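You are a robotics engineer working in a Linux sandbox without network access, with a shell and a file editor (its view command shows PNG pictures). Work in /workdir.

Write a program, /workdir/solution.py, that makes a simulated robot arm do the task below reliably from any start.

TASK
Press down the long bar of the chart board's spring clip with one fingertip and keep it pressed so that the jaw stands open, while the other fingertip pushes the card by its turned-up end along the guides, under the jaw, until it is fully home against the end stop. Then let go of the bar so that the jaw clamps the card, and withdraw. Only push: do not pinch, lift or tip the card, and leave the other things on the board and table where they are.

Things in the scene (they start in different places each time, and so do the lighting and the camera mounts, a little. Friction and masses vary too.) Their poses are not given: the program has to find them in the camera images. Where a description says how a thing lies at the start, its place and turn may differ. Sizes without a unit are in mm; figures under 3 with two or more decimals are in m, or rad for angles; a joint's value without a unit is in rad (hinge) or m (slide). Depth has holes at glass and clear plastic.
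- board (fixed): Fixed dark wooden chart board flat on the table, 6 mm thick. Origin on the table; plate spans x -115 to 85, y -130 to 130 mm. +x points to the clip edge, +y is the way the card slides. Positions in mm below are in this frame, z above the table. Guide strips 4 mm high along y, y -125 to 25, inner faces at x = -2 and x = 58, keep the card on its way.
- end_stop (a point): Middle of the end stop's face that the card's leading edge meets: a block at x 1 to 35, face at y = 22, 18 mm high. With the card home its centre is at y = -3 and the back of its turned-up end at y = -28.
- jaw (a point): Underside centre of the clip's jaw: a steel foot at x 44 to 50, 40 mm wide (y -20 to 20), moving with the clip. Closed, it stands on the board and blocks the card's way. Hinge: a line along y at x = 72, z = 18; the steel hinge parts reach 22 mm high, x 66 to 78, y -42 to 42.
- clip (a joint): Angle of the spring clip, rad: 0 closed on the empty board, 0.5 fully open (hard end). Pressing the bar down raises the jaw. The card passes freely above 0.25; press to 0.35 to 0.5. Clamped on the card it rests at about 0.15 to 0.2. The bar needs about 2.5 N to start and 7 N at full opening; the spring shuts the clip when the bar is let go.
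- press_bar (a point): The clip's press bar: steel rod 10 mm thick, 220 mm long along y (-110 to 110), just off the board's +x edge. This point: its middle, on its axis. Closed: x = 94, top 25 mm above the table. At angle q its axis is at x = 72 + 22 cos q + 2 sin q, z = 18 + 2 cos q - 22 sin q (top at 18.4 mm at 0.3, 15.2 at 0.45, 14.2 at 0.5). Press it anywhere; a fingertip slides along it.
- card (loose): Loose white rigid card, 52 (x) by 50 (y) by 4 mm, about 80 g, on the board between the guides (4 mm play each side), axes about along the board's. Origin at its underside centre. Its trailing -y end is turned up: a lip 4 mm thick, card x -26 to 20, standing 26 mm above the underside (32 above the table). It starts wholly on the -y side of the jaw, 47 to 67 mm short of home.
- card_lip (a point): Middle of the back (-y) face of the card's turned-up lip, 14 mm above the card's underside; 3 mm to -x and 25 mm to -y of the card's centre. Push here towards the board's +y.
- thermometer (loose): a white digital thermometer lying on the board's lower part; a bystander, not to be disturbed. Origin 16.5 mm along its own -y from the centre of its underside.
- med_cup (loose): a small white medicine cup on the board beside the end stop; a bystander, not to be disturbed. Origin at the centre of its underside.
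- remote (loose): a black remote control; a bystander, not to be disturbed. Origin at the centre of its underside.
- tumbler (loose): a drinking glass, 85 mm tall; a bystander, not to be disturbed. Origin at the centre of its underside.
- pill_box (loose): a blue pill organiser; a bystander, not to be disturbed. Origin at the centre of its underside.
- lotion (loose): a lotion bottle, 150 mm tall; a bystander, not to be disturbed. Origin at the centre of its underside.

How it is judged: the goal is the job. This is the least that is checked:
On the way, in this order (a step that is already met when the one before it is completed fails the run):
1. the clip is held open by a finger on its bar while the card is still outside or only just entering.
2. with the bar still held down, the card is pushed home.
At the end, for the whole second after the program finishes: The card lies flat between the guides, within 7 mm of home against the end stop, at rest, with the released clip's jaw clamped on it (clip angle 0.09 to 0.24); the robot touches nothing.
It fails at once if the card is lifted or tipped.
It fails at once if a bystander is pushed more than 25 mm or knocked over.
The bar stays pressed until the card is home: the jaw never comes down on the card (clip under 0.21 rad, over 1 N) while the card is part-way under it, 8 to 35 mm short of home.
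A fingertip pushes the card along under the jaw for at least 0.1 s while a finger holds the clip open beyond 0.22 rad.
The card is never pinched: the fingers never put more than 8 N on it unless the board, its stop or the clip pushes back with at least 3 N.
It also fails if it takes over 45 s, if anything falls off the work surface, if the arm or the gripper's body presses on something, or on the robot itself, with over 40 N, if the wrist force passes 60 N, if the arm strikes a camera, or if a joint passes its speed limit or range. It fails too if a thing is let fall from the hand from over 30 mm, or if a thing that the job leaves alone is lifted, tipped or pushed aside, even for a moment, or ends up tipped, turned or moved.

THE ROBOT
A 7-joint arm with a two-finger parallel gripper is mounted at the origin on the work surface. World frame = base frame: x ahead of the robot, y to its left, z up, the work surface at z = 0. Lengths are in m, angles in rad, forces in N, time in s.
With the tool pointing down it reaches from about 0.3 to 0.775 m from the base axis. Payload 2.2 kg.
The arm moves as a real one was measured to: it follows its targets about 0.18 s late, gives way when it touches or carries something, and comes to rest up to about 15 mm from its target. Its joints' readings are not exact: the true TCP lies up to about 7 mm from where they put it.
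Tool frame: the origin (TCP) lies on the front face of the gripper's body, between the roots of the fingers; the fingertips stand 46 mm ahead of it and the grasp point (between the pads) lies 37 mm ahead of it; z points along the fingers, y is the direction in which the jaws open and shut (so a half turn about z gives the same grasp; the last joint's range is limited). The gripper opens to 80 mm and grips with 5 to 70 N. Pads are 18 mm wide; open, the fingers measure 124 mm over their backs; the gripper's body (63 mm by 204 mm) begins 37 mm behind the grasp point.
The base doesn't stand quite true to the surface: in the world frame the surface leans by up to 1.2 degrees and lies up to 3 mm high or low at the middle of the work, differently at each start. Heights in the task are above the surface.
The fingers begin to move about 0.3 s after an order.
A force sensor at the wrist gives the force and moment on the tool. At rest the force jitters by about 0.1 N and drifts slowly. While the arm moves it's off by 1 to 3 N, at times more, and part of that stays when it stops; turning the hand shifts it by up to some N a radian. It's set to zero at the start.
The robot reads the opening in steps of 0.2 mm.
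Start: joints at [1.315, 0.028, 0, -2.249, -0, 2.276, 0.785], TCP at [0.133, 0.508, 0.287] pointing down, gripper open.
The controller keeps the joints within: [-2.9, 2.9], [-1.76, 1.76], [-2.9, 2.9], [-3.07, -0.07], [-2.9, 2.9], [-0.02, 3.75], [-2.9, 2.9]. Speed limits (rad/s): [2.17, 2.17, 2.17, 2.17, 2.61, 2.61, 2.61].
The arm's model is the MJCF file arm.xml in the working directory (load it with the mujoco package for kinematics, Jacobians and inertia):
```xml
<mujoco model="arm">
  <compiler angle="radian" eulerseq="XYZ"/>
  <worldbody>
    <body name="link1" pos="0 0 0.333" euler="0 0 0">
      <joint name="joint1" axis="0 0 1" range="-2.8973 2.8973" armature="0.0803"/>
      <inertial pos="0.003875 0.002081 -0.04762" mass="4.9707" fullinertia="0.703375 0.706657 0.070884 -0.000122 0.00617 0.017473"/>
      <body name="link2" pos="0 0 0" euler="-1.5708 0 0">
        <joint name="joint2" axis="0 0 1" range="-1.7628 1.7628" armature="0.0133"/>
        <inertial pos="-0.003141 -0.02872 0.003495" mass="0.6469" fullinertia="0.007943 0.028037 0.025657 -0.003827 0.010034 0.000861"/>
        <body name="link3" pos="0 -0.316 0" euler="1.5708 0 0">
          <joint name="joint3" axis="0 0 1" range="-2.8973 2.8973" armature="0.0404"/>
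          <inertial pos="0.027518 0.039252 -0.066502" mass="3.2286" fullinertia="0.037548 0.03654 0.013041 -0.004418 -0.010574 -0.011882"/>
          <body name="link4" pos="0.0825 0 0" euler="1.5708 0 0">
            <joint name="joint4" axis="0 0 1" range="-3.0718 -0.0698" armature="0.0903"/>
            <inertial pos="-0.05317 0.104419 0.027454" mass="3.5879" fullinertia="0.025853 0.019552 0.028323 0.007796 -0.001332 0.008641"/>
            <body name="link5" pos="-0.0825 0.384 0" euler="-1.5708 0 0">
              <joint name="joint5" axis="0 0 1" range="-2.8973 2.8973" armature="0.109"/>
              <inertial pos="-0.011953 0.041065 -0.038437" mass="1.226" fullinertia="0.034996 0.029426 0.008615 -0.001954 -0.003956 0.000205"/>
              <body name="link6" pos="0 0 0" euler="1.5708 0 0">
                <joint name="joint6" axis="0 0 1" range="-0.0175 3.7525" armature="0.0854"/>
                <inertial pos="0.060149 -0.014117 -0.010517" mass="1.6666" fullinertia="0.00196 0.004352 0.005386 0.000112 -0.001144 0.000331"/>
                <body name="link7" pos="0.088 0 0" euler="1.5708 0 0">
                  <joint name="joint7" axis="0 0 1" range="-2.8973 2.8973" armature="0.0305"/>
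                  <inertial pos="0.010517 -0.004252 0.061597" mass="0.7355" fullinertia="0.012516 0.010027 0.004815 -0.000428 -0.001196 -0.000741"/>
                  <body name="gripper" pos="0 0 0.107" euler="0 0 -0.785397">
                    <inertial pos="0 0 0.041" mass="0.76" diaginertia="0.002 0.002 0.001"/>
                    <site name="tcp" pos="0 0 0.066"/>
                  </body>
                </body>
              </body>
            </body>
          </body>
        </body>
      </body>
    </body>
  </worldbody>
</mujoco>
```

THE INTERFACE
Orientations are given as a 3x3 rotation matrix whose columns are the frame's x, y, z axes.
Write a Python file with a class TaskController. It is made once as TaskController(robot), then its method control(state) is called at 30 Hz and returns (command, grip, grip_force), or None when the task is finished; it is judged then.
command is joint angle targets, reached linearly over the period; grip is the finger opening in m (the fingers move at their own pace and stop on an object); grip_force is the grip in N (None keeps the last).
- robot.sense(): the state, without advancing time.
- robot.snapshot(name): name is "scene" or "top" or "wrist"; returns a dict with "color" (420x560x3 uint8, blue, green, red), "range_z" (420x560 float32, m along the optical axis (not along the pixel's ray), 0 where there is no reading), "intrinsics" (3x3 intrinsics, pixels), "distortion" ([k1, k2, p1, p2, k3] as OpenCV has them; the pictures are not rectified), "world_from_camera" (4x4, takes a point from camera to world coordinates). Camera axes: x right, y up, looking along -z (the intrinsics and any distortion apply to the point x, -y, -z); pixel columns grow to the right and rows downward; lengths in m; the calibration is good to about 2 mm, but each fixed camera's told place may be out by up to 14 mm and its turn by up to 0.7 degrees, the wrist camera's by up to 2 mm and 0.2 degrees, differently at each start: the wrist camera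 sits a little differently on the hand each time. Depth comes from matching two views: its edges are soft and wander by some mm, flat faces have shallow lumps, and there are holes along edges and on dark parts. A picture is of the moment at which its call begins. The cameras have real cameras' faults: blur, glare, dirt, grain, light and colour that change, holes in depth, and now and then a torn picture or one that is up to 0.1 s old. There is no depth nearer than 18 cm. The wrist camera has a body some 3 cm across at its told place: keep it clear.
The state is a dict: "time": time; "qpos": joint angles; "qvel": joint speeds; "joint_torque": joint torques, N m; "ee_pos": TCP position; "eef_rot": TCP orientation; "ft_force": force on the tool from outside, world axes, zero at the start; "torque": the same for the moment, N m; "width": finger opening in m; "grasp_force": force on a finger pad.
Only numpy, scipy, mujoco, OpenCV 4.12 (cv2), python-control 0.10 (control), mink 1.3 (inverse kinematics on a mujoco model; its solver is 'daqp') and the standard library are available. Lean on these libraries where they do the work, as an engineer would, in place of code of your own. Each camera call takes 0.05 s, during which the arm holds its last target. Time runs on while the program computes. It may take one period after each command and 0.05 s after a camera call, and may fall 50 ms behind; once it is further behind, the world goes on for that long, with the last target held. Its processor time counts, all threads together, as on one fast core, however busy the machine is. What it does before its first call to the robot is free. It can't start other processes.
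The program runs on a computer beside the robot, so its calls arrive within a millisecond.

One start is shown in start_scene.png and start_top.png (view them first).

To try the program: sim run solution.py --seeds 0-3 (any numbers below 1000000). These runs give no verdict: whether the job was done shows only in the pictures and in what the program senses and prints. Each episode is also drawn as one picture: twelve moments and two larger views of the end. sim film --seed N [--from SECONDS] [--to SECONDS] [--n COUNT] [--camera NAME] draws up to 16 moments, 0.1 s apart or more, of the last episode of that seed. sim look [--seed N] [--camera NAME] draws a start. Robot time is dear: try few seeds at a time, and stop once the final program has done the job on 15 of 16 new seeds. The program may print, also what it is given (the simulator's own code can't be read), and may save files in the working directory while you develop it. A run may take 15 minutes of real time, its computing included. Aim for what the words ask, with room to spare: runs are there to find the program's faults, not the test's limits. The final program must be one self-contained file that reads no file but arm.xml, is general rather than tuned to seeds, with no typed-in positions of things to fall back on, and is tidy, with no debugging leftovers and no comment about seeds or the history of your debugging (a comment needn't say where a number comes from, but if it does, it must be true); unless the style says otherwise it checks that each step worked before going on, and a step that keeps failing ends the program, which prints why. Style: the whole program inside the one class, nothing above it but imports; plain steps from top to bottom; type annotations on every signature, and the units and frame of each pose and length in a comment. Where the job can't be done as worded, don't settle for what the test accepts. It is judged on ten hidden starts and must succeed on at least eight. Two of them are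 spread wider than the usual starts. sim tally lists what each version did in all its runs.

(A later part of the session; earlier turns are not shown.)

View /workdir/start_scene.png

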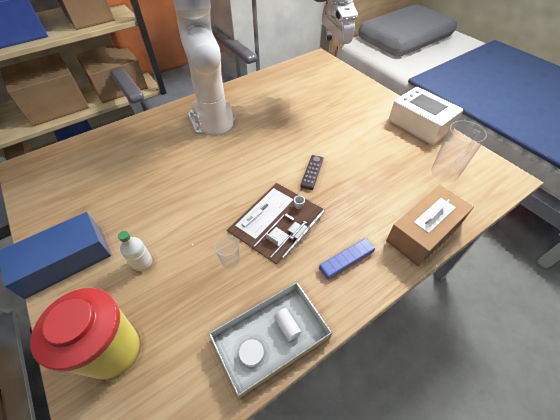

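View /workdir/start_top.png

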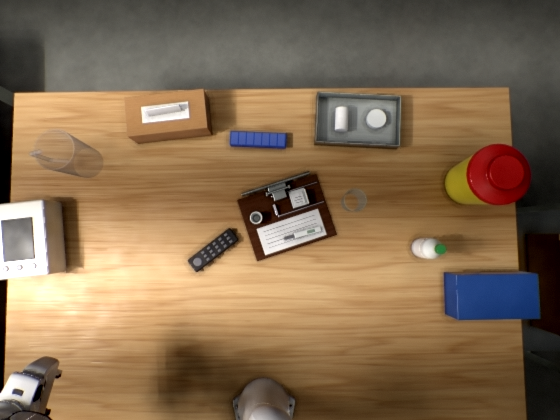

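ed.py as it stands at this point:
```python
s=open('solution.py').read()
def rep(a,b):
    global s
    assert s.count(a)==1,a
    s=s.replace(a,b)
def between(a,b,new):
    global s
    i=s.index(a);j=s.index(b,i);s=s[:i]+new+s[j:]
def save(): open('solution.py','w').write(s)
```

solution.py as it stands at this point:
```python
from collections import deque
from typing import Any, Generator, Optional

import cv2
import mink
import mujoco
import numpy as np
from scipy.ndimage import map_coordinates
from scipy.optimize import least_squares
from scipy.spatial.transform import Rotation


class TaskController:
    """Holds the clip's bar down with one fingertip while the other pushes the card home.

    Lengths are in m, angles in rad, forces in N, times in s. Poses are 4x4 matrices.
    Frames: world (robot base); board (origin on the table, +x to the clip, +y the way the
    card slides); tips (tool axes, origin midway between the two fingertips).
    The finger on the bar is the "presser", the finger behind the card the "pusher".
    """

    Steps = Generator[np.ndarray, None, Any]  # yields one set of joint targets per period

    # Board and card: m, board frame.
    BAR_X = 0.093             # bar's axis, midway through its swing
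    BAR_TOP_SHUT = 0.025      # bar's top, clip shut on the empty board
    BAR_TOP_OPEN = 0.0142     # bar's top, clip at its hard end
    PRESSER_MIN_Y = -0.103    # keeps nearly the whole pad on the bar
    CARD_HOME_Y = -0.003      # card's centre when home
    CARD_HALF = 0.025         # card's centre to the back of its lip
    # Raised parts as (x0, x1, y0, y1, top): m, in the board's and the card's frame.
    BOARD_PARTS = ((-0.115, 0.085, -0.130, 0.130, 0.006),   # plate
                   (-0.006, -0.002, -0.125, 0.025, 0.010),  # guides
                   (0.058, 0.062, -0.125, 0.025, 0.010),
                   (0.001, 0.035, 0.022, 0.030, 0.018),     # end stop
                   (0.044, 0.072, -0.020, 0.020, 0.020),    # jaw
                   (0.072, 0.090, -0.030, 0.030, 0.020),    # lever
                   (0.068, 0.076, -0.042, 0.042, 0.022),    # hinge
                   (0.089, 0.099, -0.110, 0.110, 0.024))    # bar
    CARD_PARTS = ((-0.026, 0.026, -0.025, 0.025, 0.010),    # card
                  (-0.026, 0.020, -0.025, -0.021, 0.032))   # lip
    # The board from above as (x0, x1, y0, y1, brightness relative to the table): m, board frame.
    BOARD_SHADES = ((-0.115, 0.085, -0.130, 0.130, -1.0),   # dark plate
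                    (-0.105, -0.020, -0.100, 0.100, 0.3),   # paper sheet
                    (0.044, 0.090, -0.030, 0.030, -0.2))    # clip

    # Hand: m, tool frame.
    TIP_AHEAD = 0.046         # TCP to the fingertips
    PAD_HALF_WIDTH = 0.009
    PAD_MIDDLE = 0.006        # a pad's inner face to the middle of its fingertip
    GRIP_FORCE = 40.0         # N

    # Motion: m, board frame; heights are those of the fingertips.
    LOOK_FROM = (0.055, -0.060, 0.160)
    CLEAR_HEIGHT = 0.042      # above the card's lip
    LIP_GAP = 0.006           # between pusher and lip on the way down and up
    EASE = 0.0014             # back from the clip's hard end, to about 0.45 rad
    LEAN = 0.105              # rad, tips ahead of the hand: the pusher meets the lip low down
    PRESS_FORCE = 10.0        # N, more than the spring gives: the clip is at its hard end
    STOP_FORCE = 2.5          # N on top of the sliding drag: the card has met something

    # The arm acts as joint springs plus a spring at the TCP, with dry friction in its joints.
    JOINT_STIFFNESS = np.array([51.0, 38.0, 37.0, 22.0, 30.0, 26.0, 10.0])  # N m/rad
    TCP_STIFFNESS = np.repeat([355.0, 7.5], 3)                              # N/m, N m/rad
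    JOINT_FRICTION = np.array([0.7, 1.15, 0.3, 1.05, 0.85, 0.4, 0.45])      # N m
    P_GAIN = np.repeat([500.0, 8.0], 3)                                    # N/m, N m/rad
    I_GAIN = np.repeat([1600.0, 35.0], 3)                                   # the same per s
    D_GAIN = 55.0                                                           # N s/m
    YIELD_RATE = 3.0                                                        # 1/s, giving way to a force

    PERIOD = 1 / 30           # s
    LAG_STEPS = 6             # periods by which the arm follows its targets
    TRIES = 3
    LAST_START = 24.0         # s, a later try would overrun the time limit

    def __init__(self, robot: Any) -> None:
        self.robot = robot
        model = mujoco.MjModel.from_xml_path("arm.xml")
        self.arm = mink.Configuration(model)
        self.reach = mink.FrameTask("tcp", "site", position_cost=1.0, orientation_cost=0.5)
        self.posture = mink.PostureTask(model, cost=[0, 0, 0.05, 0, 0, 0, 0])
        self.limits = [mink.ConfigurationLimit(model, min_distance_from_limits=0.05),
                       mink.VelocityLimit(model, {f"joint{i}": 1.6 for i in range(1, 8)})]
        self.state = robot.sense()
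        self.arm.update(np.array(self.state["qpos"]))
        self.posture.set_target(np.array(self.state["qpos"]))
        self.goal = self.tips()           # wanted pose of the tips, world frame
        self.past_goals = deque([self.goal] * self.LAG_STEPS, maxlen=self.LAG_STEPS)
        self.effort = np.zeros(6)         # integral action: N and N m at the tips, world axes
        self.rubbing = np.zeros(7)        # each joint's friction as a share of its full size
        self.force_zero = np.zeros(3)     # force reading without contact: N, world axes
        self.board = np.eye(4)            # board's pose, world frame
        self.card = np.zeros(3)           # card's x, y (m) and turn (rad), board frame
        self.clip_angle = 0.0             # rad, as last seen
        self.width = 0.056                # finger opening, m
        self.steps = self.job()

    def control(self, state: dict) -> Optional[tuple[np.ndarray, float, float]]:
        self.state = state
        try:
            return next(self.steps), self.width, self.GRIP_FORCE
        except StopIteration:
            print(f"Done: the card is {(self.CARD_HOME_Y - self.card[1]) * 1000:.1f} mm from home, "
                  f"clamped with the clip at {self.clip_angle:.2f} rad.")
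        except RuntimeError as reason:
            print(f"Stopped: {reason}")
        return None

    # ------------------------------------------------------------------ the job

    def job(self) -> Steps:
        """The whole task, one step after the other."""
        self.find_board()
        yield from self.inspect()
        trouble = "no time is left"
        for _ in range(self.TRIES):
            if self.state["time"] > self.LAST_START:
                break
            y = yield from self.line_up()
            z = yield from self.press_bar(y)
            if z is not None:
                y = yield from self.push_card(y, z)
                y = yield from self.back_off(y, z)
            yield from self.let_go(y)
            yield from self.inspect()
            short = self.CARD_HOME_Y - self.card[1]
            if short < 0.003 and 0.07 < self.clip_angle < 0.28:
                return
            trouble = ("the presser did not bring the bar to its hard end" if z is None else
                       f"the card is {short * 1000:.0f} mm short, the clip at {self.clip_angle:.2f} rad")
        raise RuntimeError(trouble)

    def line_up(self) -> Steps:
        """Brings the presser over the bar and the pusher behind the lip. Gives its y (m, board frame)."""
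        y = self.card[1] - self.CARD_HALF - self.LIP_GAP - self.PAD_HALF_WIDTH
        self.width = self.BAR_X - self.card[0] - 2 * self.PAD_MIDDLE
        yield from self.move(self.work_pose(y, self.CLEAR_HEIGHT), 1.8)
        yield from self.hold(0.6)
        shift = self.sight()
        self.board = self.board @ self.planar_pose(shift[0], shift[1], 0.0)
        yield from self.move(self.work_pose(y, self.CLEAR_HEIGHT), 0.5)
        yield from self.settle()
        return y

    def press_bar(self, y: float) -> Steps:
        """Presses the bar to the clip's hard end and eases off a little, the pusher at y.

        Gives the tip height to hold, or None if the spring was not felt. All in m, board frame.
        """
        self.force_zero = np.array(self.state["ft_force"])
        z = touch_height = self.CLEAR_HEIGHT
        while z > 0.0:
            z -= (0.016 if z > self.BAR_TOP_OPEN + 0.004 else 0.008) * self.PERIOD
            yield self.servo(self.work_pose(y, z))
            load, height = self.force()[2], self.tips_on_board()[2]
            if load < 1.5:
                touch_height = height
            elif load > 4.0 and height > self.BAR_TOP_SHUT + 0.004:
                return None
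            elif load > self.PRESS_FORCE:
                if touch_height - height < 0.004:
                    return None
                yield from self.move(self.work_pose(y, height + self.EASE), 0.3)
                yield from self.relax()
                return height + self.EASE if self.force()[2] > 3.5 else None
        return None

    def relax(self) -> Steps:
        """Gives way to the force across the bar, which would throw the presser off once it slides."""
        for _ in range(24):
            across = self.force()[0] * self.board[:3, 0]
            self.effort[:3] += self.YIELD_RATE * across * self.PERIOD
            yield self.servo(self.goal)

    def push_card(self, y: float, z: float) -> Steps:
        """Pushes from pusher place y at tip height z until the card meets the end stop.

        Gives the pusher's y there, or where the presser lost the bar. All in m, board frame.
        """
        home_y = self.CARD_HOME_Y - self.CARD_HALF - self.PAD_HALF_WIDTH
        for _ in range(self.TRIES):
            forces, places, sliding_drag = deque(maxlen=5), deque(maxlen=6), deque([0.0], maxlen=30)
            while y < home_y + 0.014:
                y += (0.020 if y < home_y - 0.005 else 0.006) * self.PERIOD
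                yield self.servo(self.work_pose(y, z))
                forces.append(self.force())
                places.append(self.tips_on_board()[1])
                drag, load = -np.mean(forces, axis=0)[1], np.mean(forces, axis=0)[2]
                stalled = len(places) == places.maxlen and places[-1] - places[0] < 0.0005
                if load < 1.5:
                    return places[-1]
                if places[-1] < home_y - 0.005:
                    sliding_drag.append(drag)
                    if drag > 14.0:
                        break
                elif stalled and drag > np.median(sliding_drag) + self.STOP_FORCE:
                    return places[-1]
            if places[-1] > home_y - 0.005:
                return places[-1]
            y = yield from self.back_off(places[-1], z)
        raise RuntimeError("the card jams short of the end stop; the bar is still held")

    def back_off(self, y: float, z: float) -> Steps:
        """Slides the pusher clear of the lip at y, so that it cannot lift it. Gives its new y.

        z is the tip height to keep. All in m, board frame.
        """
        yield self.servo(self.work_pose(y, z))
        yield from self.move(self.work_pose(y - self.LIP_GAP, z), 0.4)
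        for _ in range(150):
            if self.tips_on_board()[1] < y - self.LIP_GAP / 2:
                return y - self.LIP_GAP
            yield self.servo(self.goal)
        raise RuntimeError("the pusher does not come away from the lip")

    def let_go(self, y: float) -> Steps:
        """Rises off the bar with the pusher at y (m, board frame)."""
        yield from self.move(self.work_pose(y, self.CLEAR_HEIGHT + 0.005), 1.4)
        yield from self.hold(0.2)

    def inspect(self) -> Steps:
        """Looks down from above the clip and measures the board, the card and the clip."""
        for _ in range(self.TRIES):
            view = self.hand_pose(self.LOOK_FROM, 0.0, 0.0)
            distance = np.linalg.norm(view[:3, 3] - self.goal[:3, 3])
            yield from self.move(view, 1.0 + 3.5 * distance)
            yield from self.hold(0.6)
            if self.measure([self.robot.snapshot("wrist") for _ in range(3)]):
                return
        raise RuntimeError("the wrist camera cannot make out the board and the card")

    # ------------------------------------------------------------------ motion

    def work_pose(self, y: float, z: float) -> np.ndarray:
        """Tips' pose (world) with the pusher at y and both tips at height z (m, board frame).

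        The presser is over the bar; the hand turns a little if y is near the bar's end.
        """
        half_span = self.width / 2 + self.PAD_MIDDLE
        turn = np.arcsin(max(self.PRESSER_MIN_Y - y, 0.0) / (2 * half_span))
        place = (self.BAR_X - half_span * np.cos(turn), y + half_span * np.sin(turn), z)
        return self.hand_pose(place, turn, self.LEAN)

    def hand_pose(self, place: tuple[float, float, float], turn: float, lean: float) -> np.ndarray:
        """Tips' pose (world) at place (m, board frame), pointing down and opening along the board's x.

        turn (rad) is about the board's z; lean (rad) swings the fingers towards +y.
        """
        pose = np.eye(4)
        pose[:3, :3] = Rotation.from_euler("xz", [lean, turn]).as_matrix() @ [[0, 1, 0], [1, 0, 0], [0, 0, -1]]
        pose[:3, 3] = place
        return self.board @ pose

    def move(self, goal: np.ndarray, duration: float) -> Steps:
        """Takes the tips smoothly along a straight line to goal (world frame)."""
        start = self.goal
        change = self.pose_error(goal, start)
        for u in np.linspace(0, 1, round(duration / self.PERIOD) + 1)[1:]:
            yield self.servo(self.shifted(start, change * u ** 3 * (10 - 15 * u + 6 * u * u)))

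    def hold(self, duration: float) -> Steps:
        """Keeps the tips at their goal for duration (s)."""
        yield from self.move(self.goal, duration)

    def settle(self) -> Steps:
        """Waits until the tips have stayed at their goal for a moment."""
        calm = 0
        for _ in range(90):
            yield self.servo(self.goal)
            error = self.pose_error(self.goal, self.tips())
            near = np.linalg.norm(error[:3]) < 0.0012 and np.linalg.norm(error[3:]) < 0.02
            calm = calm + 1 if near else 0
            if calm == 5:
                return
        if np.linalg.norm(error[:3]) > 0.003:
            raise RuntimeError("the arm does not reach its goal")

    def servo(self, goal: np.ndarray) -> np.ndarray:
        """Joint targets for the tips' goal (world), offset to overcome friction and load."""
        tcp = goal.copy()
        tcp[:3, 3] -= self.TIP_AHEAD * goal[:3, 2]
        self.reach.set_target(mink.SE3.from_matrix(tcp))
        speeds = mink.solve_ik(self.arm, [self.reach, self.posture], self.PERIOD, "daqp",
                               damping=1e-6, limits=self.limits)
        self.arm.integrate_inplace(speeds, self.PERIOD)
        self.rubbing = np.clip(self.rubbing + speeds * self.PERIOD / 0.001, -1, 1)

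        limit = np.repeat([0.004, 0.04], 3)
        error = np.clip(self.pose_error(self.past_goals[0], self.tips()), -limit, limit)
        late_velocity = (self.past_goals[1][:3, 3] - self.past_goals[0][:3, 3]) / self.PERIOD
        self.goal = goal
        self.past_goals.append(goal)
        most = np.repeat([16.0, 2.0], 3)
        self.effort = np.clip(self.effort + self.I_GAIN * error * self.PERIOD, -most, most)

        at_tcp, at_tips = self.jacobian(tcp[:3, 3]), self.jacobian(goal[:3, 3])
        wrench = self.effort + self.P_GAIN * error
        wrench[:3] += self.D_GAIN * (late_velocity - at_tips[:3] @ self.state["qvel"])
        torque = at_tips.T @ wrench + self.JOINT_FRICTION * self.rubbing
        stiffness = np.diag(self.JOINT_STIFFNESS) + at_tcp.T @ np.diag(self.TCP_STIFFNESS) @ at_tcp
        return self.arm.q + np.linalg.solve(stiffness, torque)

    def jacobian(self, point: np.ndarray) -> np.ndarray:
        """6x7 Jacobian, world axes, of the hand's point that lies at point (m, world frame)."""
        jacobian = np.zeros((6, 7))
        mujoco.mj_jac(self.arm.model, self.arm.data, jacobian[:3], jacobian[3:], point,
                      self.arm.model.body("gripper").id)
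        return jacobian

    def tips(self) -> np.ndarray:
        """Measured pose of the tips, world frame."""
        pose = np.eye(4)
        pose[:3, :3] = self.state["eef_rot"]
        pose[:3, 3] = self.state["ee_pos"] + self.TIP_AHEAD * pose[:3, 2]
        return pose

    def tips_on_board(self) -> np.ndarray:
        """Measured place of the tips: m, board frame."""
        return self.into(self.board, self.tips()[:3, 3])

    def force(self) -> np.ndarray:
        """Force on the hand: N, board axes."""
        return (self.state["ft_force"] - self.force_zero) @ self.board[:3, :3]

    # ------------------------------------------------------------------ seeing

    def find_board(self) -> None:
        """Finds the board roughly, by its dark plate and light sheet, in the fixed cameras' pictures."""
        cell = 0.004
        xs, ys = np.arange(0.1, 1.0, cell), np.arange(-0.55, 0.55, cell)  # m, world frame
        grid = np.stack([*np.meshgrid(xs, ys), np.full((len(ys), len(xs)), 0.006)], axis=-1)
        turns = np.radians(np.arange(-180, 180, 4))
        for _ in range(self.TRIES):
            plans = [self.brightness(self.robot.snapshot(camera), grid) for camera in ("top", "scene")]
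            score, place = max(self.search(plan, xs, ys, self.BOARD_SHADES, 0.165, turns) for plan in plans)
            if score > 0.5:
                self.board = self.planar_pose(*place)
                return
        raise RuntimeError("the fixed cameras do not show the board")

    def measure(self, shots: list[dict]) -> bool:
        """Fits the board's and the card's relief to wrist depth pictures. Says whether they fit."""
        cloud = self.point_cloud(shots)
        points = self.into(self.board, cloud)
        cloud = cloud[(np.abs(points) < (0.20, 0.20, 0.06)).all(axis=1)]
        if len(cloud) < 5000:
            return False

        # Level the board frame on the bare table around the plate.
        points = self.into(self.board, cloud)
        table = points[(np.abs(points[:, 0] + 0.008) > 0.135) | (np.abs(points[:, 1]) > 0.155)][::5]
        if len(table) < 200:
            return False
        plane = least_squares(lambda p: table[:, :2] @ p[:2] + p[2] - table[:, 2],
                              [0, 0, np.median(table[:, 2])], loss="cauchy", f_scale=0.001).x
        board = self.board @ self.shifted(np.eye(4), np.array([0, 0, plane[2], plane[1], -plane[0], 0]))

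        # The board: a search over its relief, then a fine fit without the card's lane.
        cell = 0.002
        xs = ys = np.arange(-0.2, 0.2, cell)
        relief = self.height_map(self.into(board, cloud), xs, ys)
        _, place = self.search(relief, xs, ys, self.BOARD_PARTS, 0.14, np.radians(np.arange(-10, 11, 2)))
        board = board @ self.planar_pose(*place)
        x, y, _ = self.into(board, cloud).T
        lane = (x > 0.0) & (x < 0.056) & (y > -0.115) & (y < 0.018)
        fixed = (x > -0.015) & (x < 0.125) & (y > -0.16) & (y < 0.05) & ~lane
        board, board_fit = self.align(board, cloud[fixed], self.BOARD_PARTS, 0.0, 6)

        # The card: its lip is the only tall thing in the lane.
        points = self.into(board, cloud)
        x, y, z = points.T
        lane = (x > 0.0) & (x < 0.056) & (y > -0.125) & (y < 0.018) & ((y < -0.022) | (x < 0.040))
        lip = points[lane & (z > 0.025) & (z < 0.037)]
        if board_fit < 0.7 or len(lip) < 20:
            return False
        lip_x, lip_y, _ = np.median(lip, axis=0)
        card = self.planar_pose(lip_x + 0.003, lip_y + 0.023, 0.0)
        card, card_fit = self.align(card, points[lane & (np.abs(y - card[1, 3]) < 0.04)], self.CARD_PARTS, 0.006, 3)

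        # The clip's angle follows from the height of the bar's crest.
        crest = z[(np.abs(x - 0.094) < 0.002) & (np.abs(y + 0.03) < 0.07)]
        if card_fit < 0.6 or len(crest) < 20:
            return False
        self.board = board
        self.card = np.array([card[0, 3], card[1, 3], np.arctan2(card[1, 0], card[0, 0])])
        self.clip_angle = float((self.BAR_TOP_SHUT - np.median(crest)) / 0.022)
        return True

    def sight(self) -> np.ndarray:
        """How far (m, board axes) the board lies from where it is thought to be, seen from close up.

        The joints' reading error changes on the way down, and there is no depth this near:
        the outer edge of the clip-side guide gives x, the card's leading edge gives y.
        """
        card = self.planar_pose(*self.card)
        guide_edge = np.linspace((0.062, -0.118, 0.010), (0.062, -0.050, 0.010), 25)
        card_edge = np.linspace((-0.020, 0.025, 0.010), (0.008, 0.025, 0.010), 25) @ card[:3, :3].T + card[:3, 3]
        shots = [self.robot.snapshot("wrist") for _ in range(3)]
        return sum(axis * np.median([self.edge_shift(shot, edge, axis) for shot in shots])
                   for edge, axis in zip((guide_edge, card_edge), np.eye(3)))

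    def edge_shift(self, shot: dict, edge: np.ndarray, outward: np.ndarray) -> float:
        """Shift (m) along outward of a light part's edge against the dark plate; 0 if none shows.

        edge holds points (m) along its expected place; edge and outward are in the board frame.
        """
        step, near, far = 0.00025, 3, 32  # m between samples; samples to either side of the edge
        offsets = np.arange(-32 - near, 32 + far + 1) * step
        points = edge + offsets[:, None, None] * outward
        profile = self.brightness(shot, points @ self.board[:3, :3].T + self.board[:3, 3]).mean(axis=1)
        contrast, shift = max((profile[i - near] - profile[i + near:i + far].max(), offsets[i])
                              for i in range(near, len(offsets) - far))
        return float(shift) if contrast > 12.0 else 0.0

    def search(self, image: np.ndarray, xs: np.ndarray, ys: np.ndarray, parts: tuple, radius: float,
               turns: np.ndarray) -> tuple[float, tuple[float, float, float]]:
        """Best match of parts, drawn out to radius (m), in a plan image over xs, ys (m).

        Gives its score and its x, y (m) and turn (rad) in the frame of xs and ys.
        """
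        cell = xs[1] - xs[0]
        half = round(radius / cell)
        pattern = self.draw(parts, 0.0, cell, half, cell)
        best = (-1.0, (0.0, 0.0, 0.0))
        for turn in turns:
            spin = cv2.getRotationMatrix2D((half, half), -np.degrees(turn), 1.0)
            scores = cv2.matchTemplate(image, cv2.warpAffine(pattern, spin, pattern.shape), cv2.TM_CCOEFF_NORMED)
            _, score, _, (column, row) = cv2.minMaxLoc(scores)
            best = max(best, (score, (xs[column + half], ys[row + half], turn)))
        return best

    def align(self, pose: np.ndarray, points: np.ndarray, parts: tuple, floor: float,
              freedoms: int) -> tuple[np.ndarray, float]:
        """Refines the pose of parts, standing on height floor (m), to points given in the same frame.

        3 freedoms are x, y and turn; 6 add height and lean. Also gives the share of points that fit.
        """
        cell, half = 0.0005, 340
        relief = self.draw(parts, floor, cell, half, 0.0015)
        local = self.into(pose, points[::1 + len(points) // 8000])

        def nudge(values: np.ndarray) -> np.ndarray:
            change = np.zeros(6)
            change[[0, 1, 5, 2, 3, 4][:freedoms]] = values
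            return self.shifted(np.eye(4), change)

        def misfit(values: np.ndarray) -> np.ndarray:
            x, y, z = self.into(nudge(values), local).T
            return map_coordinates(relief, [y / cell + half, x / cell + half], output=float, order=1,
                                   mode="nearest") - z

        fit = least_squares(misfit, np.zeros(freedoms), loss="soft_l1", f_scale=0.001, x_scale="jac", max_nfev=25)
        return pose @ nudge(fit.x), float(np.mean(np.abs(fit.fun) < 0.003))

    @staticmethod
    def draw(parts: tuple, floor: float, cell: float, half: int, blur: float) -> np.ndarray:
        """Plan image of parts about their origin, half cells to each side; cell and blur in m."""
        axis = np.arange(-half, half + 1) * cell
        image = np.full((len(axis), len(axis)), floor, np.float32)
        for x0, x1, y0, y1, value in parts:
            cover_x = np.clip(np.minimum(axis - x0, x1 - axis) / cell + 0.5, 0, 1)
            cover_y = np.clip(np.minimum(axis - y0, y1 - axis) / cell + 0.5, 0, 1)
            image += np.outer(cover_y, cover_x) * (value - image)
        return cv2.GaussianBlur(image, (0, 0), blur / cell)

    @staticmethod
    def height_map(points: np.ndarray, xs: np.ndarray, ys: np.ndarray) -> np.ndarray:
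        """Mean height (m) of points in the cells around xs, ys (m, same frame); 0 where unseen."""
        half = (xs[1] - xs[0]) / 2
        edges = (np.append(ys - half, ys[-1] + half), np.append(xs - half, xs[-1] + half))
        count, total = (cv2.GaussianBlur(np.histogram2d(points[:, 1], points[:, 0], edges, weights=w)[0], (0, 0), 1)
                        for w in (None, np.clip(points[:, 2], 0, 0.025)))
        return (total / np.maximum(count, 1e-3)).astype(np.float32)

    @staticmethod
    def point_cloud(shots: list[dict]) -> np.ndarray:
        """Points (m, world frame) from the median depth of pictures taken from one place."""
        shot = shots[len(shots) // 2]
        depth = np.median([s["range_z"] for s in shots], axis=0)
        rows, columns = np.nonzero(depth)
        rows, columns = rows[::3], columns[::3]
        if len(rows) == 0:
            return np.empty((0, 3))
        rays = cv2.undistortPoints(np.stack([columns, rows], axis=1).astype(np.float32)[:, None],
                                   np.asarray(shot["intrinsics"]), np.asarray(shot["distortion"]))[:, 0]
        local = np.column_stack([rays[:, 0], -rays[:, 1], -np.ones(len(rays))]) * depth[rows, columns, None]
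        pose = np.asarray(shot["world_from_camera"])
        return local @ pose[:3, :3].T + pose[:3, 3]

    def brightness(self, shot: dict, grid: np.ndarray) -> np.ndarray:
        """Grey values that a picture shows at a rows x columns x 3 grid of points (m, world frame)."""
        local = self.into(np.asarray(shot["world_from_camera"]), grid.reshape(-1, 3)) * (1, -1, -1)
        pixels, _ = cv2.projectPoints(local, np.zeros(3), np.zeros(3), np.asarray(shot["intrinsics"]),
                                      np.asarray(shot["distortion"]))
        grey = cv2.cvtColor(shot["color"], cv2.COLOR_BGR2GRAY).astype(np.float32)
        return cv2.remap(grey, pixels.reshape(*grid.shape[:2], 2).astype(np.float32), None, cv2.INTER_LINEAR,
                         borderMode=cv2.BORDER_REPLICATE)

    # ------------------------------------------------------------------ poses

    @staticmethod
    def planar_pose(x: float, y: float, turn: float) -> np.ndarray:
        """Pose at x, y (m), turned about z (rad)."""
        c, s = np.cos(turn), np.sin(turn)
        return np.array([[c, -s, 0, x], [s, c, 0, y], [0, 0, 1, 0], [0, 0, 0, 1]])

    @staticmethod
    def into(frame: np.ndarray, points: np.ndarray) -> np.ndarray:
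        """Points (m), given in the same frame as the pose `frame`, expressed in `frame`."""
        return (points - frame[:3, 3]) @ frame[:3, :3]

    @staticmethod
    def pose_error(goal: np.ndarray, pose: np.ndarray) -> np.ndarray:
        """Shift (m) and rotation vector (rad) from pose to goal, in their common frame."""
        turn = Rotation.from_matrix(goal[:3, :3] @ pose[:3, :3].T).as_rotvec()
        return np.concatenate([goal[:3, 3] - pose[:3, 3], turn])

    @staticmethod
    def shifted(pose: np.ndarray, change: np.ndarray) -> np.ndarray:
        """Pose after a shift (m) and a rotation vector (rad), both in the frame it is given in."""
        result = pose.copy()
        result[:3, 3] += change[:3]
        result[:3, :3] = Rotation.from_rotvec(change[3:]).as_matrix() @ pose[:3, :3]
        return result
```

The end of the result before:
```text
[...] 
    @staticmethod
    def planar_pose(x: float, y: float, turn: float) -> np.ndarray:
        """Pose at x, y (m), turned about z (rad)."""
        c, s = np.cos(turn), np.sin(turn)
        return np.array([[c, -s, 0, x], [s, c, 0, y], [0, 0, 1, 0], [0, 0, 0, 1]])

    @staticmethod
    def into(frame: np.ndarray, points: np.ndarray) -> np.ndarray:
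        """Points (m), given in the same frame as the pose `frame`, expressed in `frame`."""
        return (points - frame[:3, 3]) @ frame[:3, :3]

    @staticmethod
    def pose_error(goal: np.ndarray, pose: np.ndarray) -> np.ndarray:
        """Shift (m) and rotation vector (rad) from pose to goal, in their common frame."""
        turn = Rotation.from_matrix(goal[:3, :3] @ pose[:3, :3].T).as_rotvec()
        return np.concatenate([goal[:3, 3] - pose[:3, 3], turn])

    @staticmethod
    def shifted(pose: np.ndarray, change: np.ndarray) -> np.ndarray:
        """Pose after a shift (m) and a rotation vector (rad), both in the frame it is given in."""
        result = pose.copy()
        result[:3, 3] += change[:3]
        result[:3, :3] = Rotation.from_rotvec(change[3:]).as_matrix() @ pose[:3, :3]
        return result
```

```bash
cd /workdir; python3 - <<'E'
from ed import *
rep("""                elif stalled and drag > np.median(sliding_drag) + self.STOP_FORCE:
                    return places[-1]
""","""                elif stalled:
                    # Short of home, a stall may be only the presser sticking on the bar.
                    needed = self.STOP_FORCE * (1 if places[-1] > home_y - 0.0015 else 2)
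                    if drag > np.median(sliding_drag) + needed:
                        return places[-1]
""")
rep("[500.0, 8.0], 3)   ","[500.0, 8.0], 3)    ")
rep("    # Hand: m, tool frame.","    # Hand: m, tool frame (origin at the TCP, z along the fingers, opening along y).")
rep("""    def job(self)""","""    def job(self)""")
rep('''tuple[np.ndarray, float, float]]:
''','''tuple[np.ndarray, float, float]]:
        """Gives the next joint targets (rad), finger opening (m) and grip (N); None at the end."""
''')
rep("Takes the tips smoothly along a straight line to goal (world frame).","Takes the tips smoothly along a straight line to goal (world frame) in duration (s).")
save()
E
sim run solution.py --seeds 100-103; sim run solution.py --seeds 104-107
```

```text
seed 100: ran (24.21 s, 0.19 s of it while the program computed)
  peaks (forces smoothed over 0.04 s; joint_speed as a share of its limit): {'wrist_N': 12.53, 'joint_speed': 0.43}
  printed:
    Done: the card is 0.4 mm from home, clamped with the clip at 0.18 rad.
seed 101: ran (23.67 s, 0.19 s of it while the program computed)
  peaks (forces smoothed over 0.04 s; joint_speed as a share of its limit): {'wrist_N': 12.89, 'joint_speed': 0.41}
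  printed:
    Done: the card is 0.5 mm from home, clamped with the clip at 0.18 rad.
seed 102: ran (22.47 s, 0.18 s of it while the program computed)
  peaks (forces smoothed over 0.04 s; joint_speed as a share of its limit): {'wrist_N': 11.59, 'joint_speed': 0.39}
  printed:
    Done: the card is 0.8 mm from home, clamped with the clip at 0.18 rad.
seed 103: ran (23.99 s, 0.17 s of it while the program computed)
  peaks (forces smoothed over 0.04 s; joint_speed as a share of its limit): {'wrist_N': 12.66, 'joint_speed': 0.41}
  printed:
    Done: the card is 0.1 mm from home, clamped with the clip at 0.18 rad.
seed 100 drawn, picture: /workdir/pics/film_14_100.png
seed 101 drawn, picture: /workdir/pics/film_14_101.png
seed 102 drawn, picture: /workdir/pics/film_14_102.png
seed 103 drawn, picture: /workdir/pics/film_14_103.png
4 run
seed 104: ran (23.07 s, 0.18 s of it while the program computed)
  peaks (forces smoothed over 0.04 s; joint_speed as a share of its limit): {'wrist_N': 11.59, 'joint_speed': 0.39}
  printed:
    Done: the card is 0.2 mm from home, clamped with the clip at 0.18 rad.
seed 105: ran (23.79 s, 0.17 s of it while the program computed)
  peaks (forces smoothed over 0.04 s; joint_speed as a share of its limit): {'wrist_N': 12.27, 'joint_speed': 0.36}
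  printed:
    Done: the card is 0.6 mm from home, clamped with the clip at 0.17 rad.
seed 106: ran (24.5 s, 0.18 s of it while the program computed)
  peaks (forces smoothed over 0.04 s; joint_speed as a share of its limit): {'wrist_N': 12.62, 'joint_speed': 0.41}
  printed:
    Done: the card is 0.1 mm from home, clamped with the clip at 0.18 rad.
seed 107: ran (23.36 s, 0.17 s of it while the program computed)
  peaks (forces smoothed over 0.04 s; joint_speed as a share of its limit): {'wrist_N': 11.65, 'joint_speed': 0.4}
  printed:
    Done: the card is 0.3 mm from home, clamped with the clip at 0.18 rad.
seed 104 drawn, picture: /workdir/pics/film_18_104.png
seed 105 drawn, picture: /workdir/pics/film_18_105.png
seed 106 drawn, picture: /workdir/pics/film_18_106.png
seed 107 drawn, picture: /workdir/pics/film_18_107.png
4 run
```

View /workdir/pics/film_14_102.png

```bash
cd /workdir; sim run solution.py --seeds 108-111 | grep -v drawn; sim run solution.py --seeds 112-115 | grep -v drawn
```

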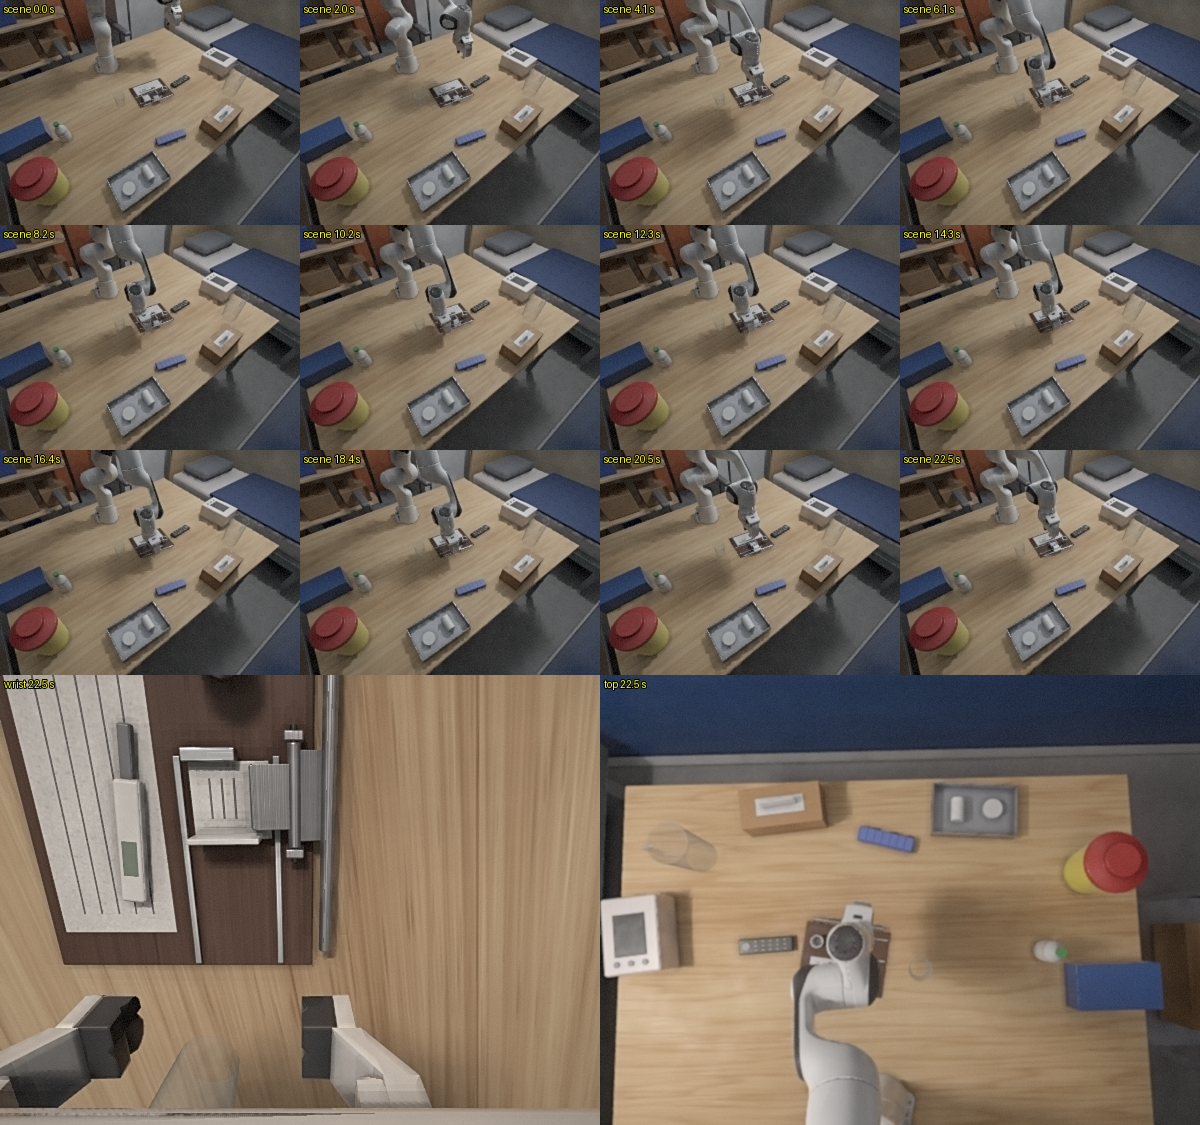

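```text
seed 108: ran (23.86 s, 0.17 s of it while the program computed)
  peaks (forces smoothed over 0.04 s; joint_speed as a share of its limit): {'wrist_N': 12.01, 'joint_speed': 0.45}
  printed:
    Done: the card is 0.4 mm from home, clamped with the clip at 0.18 rad.
seed 109: ran (22.73 s, 0.18 s of it while the program computed)
  peaks (forces smoothed over 0.04 s; joint_speed as a share of its limit): {'wrist_N': 11.7, 'joint_speed': 0.35}
  printed:
    Done: the card is 0.4 mm from home, clamped with the clip at 0.17 rad.
seed 110: ran (23.77 s, 0.18 s of it while the program computed)
  peaks (forces smoothed over 0.04 s; joint_speed as a share of its limit): {'wrist_N': 12.75, 'joint_speed': 0.42}
  printed:
    Done: the card is -0.0 mm from home, clamped with the clip at 0.17 rad.
seed 111: ran (24.86 s, 0.17 s of it while the program computed)
  peaks (forces smoothed over 0.04 s; joint_speed as a share of its limit): {'wrist_N': 12.48, 'joint_speed': 0.46}
  printed:
    Done: the card is 0.0 mm from home, clamped with the clip at 0.18 rad.
4 run
seed 112: ran (23.14 s, 0.23 s of it while the program computed)
  peaks (forces smoothed over 0.04 s; joint_speed as a share of its limit): {'wrist_N': 11.45, 'joint_speed': 0.4}
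  printed:
    Done: the card is 0.2 mm from home, clamped with the clip at 0.18 rad.
seed 113: ran (23.02 s, 0.17 s of it while the program computed)
  peaks (forces smoothed over 0.04 s; joint_speed as a share of its limit): {'wrist_N': 12.24, 'joint_speed': 0.39}
  printed:
    Done: the card is -0.0 mm from home, clamped with the clip at 0.18 rad.
seed 114: ran (24.14 s, 0.16 s of it while the program computed)
  peaks (forces smoothed over 0.04 s; joint_speed as a share of its limit): {'wrist_N': 12.51, 'joint_speed': 0.49}
  printed:
    Done: the card is 0.0 mm from home, clamped with the clip at 0.18 rad.
seed 115: ran (23.41 s, 0.16 s of it while the program computed)
  peaks (forces smoothed over 0.04 s; joint_speed as a share of its limit): {'wrist_N': 12.74, 'joint_speed': 0.43}
  printed:
    Done: the card is 0.3 mm from home, clamped with the clip at 0.18 rad.
4 run
```

```bash
cd /workdir; python3 - <<'E'
import cv2,glob,numpy as np
t=[]
for s in range(100,116):
    im=cv2.imread(glob.glob(f'pics/film_*_{s}.png')[0])
    a,b=im[:225,:300],im[450:675,900:]
    d=cv2.resize(np.uint8(np.clip(cv2.absdiff(cv2.blur(a,(2,2)),cv2.blur(b,(2,2))).astype(int)*3,0,255))[50:200,30:250],(330,225))
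    t.append(cv2.hconcat([im[690:915,150:350],d]))
cv2.imwrite('z.png',cv2.vconcat([cv2.hconcat(t[i:i+4]) for i in range(0,16,4)]))
E
sim tally; rm -rf __pycache__
```

View /workdir/z.png

```text
version 1, explore.py: 1 runs, on seeds 0; peak wrist force 1 N, highest fall 0 mm, largest shift of a thing to be left alone 0 mm
version 2, dev.py: 1 runs, on seeds 0; peak wrist force 24 N, highest fall 0 mm, largest shift of a thing to be left alone 0 mm
version 3, dev.py: 1 runs, on seeds 0; peak wrist force 15 N, highest fall 0 mm, largest shift of a thing to be left alone 0 mm
version 4, dev.py: 4 runs, on seeds 6,8-9,11; peak wrist force 17 N, highest fall 0 mm, largest shift of a thing to be left alone 0 mm
version 5, dev.py: 3 runs, on seeds 3,6,9; peak wrist force 13 N, highest fall 0 mm, largest shift of a thing to be left alone 0 mm
version 6, solution.py as it stands: 16 runs, on seeds 100-115; peak wrist force 13 N, highest fall 0 mm, largest shift of a thing to be left alone 0 mm
```

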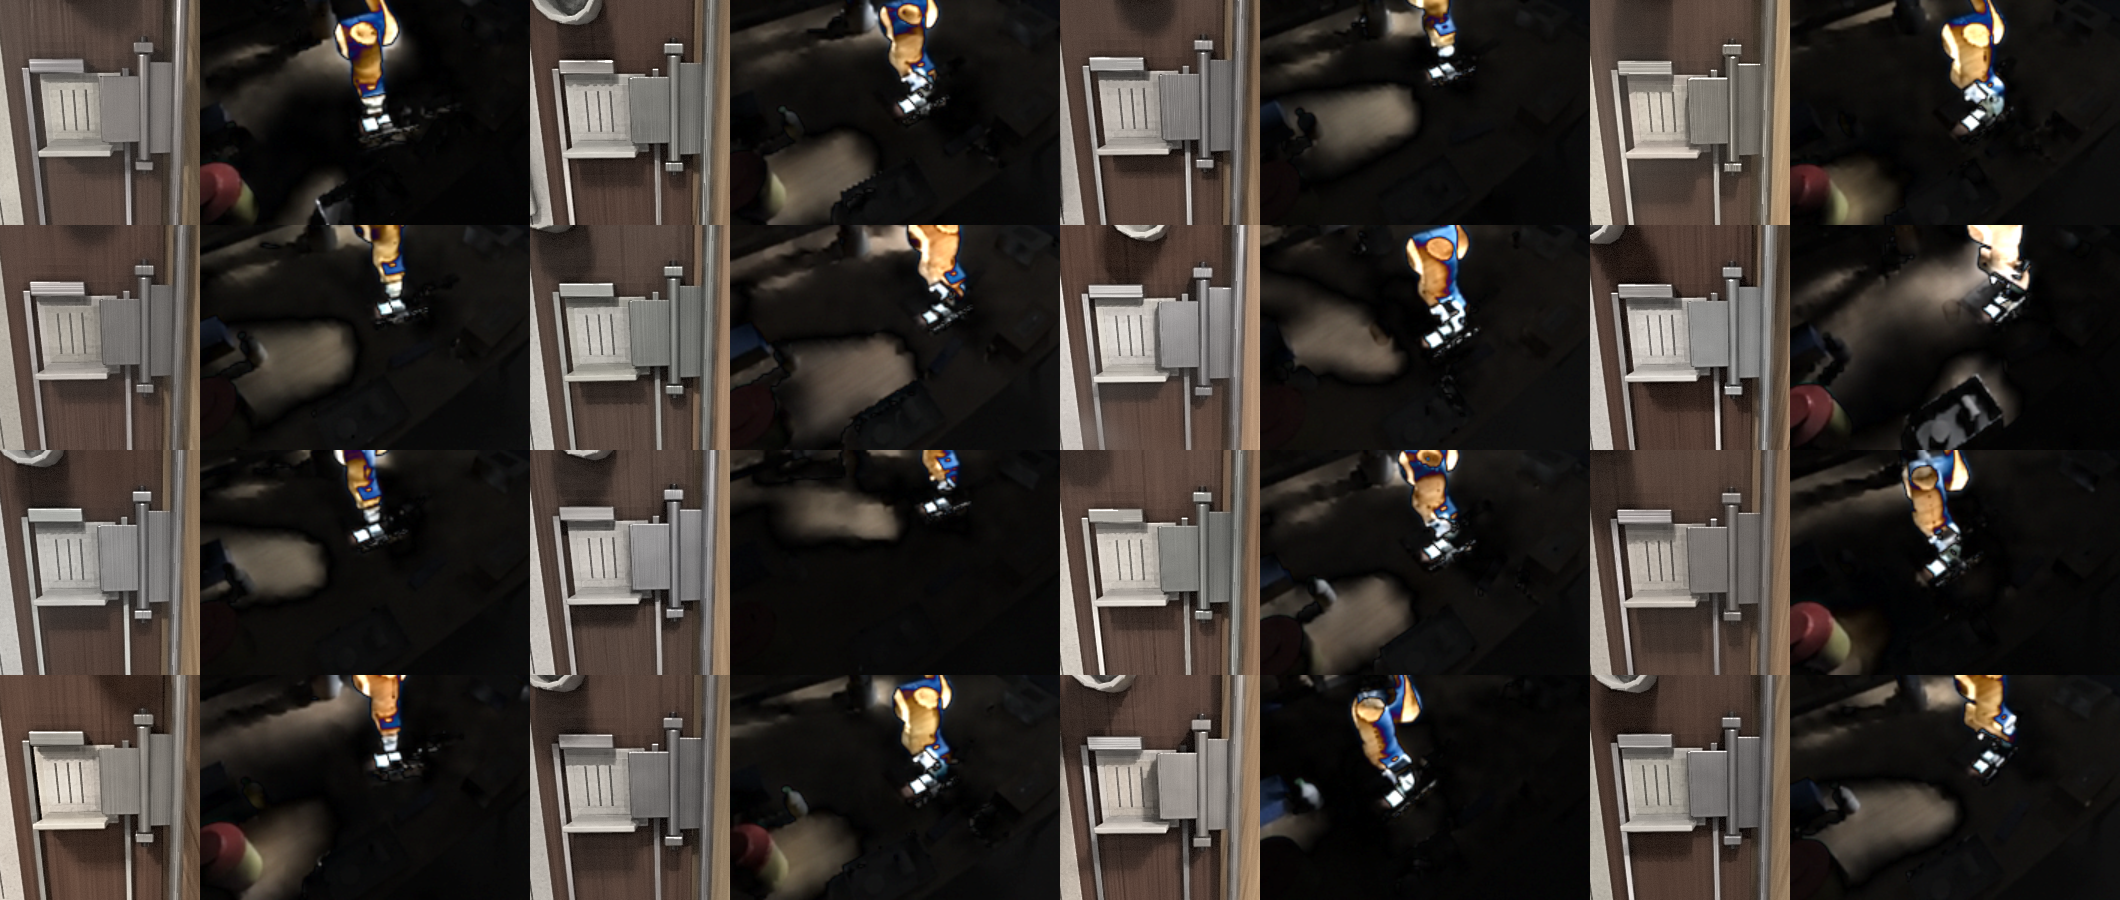

